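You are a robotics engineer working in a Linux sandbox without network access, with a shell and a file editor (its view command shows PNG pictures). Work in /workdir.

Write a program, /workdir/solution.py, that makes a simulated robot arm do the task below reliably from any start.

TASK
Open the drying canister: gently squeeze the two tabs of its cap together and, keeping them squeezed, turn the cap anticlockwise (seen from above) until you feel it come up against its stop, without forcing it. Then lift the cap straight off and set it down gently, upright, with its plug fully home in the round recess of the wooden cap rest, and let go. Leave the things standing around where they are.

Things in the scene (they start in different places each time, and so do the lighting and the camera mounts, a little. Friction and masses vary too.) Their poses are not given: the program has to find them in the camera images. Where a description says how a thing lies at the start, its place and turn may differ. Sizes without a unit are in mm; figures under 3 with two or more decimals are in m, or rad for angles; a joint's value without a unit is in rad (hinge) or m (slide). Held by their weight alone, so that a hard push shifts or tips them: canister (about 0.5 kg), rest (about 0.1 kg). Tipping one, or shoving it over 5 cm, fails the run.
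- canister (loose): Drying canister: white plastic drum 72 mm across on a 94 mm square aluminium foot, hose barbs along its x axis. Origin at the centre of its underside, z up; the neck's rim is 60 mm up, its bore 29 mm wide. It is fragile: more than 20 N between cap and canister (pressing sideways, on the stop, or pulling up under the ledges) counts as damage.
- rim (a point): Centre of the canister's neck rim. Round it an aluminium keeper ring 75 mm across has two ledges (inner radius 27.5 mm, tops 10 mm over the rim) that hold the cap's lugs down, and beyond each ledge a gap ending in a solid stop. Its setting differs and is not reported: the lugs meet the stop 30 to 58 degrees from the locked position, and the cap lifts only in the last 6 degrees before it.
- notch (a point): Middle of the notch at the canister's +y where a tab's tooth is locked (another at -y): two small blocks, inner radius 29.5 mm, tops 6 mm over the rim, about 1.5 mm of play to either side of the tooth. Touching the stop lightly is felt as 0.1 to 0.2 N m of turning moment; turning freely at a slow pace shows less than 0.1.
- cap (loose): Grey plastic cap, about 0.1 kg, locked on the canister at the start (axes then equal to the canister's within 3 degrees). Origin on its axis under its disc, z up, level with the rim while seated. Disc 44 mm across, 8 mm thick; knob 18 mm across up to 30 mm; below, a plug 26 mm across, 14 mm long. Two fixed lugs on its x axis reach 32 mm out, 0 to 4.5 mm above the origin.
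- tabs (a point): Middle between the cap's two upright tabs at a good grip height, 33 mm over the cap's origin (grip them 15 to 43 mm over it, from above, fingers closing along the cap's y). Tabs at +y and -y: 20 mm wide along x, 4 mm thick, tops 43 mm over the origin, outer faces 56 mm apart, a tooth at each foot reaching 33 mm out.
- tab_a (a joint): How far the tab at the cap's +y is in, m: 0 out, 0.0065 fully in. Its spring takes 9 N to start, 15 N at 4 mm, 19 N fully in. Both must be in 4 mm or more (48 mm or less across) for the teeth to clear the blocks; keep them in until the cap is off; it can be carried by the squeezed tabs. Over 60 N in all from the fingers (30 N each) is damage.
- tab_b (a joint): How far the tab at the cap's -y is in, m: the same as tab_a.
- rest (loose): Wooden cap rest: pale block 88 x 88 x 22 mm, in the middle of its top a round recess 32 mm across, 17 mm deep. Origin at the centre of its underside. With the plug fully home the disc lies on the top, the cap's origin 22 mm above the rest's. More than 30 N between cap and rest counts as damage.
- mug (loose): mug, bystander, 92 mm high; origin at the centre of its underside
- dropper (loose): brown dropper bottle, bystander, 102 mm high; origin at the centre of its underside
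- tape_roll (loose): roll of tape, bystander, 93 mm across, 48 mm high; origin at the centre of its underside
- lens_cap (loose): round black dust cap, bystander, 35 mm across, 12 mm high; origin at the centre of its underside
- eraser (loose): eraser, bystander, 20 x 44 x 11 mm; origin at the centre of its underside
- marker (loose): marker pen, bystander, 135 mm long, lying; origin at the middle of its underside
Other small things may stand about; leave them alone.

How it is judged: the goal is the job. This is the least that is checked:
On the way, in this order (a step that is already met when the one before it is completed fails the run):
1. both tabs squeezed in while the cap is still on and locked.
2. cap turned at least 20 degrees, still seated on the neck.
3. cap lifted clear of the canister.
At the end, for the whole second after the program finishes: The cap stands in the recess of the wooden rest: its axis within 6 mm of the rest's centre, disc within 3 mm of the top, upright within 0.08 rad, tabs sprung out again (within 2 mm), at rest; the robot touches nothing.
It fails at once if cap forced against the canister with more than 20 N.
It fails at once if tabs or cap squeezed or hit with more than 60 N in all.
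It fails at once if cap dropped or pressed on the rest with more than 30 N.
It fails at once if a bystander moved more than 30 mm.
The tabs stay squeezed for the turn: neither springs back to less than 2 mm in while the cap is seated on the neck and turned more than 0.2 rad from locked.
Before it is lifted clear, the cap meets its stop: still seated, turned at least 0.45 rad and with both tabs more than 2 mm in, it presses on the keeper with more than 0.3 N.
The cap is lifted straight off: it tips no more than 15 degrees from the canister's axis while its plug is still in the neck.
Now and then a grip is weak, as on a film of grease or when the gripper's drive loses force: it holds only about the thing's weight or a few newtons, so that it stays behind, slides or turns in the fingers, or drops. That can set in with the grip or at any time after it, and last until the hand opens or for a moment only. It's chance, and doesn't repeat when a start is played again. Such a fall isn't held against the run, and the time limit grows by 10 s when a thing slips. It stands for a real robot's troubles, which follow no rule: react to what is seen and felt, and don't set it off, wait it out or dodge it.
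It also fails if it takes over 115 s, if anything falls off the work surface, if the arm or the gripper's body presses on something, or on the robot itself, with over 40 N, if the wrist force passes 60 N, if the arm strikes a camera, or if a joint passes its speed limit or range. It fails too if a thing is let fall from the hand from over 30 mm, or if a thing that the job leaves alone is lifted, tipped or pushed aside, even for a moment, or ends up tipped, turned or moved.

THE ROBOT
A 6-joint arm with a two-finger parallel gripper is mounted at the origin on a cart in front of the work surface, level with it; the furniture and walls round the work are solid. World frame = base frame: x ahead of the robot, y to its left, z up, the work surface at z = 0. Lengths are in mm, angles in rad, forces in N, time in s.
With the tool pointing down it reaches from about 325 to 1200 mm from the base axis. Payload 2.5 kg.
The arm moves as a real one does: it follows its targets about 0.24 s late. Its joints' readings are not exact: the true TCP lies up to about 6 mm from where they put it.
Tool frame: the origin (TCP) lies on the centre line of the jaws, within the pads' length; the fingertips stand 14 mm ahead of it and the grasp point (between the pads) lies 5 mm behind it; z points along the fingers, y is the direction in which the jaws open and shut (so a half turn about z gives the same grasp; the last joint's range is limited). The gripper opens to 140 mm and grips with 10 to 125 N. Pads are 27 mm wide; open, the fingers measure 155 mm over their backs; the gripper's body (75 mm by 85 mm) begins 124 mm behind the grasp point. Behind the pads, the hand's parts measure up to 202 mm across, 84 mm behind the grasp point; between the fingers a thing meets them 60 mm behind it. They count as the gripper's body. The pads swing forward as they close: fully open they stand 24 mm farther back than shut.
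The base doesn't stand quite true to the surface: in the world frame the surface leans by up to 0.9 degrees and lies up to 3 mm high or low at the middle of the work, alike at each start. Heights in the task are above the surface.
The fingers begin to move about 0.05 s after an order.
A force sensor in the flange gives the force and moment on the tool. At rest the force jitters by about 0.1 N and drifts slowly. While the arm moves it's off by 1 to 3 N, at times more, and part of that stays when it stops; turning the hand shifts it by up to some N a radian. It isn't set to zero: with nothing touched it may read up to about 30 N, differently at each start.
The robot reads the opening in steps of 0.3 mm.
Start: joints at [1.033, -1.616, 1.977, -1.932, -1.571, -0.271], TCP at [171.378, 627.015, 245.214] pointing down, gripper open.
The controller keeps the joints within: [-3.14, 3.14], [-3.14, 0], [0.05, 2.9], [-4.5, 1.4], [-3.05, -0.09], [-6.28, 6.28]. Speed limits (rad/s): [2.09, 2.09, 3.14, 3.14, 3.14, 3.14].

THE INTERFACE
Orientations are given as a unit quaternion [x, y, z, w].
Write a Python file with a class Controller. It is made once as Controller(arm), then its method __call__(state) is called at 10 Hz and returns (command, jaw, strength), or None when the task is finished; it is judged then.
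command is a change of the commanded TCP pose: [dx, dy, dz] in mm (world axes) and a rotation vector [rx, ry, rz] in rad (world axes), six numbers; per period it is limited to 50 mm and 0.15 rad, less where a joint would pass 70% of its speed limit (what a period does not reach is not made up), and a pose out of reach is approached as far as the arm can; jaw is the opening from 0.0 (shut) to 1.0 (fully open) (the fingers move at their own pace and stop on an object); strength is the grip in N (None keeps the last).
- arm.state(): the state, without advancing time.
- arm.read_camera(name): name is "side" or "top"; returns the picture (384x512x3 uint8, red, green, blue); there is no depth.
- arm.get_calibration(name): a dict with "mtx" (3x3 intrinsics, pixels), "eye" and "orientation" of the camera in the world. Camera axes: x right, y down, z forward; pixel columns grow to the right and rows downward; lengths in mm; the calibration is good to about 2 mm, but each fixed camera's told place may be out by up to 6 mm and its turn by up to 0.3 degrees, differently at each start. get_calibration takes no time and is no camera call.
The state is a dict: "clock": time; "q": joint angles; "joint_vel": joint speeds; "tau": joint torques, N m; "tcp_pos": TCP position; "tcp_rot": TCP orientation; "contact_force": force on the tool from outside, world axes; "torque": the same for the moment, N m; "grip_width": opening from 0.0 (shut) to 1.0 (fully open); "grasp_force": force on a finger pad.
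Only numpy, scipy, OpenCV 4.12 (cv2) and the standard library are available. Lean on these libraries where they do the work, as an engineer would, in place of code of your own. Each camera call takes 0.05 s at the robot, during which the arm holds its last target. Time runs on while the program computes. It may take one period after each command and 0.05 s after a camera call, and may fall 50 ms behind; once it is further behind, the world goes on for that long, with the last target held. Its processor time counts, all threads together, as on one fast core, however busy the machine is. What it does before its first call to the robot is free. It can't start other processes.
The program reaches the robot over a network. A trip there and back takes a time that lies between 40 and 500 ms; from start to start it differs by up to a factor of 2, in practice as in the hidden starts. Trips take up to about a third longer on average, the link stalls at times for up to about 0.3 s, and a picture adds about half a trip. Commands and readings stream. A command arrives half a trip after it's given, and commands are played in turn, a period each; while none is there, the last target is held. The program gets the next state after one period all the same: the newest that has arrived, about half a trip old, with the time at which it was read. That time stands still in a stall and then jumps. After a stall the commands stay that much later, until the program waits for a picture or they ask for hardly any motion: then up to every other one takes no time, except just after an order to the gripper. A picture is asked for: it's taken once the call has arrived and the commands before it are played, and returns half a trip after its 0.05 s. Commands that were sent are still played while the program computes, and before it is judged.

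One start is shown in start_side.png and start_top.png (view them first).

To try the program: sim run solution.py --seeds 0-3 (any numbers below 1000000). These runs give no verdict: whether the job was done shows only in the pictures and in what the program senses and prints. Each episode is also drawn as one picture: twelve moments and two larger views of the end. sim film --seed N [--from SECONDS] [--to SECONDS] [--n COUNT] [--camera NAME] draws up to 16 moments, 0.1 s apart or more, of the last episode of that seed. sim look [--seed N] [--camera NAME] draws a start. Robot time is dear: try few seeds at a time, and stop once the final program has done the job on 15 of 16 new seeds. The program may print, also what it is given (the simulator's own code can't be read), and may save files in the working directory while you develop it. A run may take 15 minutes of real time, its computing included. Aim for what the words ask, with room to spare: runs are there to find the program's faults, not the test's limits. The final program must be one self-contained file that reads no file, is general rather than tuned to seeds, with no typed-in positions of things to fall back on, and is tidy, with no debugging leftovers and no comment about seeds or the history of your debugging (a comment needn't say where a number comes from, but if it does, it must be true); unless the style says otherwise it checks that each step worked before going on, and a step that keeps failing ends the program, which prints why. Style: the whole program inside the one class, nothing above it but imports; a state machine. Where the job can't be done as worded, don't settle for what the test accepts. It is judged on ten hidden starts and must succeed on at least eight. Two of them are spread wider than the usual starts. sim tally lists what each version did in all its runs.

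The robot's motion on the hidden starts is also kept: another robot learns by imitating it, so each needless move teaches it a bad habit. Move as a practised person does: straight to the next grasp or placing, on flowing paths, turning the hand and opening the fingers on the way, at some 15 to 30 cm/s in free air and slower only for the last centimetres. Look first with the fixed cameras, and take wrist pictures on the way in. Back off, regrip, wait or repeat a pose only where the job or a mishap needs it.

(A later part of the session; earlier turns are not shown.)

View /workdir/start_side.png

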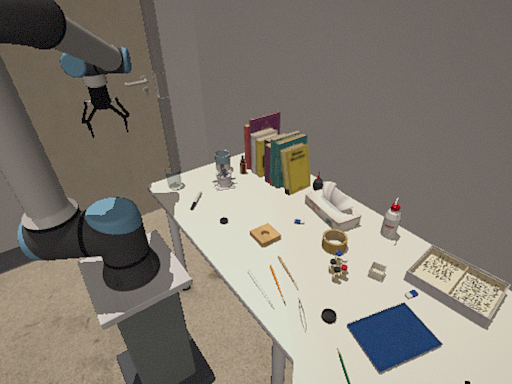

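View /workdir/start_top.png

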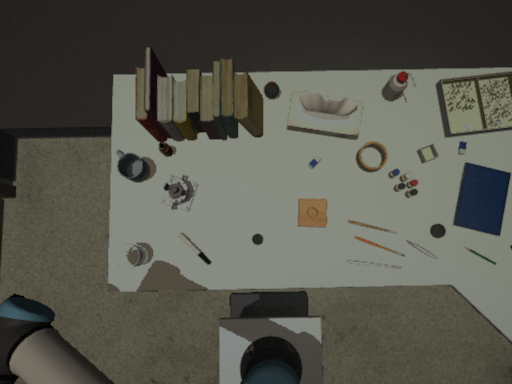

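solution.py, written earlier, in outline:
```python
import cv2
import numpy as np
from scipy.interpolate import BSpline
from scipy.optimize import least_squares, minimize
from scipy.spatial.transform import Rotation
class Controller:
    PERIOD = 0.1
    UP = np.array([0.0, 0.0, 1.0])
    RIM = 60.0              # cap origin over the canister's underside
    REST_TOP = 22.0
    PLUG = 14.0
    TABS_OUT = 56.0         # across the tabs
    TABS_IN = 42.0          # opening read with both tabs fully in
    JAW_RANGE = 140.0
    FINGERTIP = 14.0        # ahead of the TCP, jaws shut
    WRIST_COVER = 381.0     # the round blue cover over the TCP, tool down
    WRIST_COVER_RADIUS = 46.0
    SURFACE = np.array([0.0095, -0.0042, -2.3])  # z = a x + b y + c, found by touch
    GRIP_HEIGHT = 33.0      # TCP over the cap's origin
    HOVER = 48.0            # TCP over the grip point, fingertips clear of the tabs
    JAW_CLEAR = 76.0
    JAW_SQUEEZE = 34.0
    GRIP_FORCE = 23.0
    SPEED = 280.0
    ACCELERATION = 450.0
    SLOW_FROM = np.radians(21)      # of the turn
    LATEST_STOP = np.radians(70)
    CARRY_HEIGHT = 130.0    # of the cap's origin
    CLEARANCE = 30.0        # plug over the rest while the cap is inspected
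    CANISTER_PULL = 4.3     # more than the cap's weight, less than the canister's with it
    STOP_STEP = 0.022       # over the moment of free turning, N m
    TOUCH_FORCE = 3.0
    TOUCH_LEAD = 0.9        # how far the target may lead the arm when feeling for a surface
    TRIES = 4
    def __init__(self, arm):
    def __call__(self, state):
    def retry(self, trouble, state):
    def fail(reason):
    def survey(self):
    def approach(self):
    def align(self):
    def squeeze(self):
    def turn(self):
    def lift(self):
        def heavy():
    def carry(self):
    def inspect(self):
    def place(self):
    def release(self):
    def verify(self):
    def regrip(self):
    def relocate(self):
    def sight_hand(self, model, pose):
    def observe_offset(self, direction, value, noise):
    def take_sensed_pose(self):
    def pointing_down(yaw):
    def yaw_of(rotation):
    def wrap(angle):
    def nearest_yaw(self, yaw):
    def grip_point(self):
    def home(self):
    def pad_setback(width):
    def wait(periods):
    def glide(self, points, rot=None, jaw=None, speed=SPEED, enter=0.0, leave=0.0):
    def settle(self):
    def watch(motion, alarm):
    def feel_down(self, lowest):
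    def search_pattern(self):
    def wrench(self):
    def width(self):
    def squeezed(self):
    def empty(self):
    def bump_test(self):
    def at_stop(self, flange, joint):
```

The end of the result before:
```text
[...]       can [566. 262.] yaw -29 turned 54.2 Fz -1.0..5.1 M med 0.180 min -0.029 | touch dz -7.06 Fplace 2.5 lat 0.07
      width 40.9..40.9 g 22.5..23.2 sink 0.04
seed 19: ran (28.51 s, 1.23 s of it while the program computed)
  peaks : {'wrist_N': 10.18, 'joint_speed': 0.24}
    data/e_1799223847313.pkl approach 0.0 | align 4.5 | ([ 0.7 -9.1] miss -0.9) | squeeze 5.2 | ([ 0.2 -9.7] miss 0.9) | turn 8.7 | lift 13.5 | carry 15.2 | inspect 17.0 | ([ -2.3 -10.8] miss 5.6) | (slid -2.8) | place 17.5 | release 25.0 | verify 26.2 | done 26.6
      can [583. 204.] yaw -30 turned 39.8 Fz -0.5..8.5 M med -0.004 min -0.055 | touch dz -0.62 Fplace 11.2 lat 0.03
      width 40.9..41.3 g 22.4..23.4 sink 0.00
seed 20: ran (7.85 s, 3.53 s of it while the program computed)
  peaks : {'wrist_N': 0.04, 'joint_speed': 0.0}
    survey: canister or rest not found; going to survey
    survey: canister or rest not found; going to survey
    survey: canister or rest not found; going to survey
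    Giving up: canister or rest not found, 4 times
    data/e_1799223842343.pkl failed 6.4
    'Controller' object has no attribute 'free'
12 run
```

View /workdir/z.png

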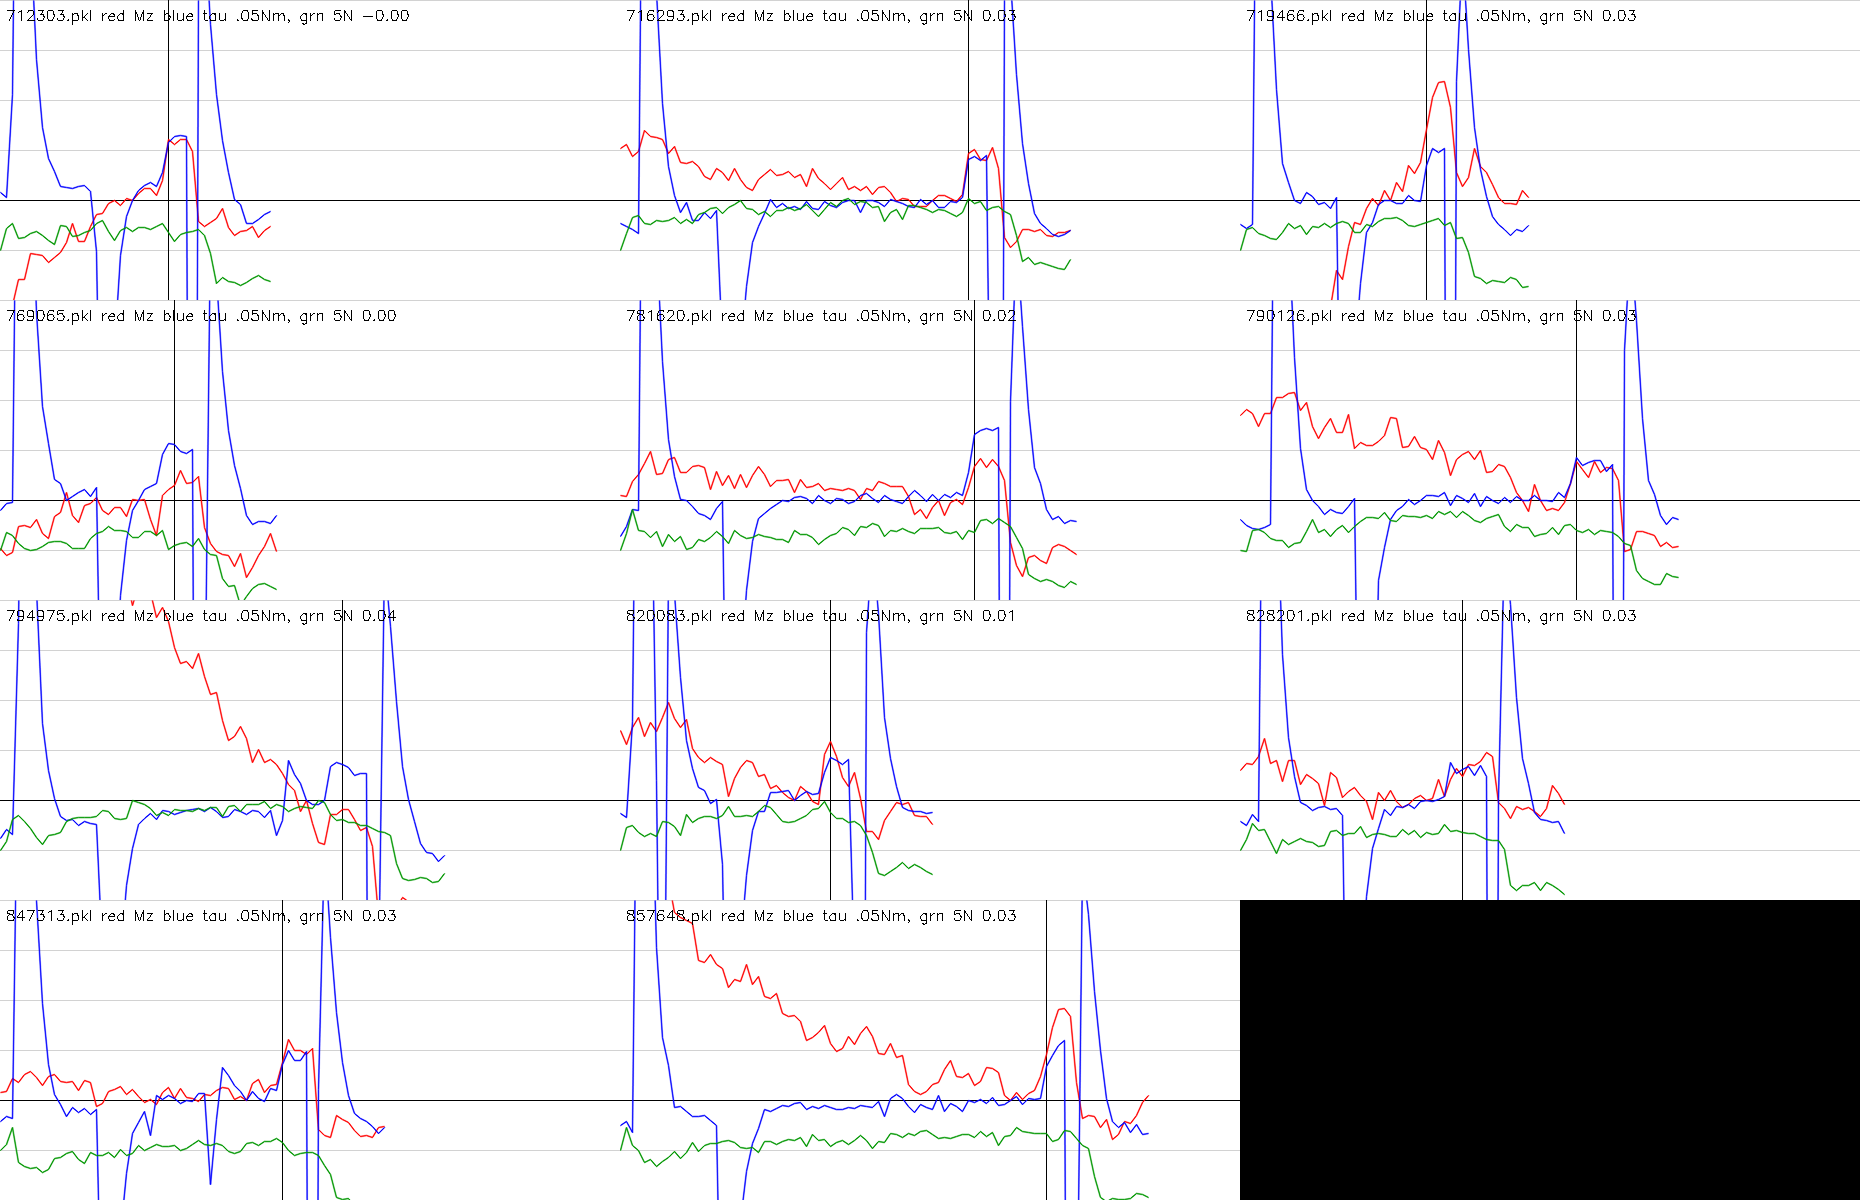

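```bash
cd /workdir; cat > q2.py <<'E'
import pickle,glob,numpy as np,cv2
from solution import Controller
out=[]
for f in sorted(glob.glob('data/e_*')):
    d=pickle.load(open(f,'rb'))
    if 'rest' not in d or 'view' not in d['pics'][0]:continue
    c=Controller(None);P=[p for p in d['pics'] if p['tag']=='inspect' and p['cam']=='side']
    if d['canister'] is None or d['rest'] is None: cv2.imwrite('z2.png',np.hstack([cv2.resize(p['view']['image'][...,::-1],None,fx=2,fy=2) for p in d['pics'][:2]]));print(d['canister'],d['rest'])
    if not P:continue
    p=P[0];u=c.project(p['view'],p['st']['tcp_pos']-[0,0,30]).astype(int)
    out.append(cv2.resize(c.crop(p['view']['image'],u-24,48)[...,::-1],None,fx=6,fy=6,interpolation=cv2.INTER_CUBIC))
while len(out)%6:out.append(out[0]*0)
cv2.imwrite('z.png',np.vstack([np.hstack(out[i:i+6]) for i in range(0,len(out),6)]))
E
python3 q2.py
```

View /workdir/z.png

View /workdir/z2.png

```text
None [ 5.85611425e+02 -2.56829587e+02  4.32563387e+00  4.90037731e-01]
```

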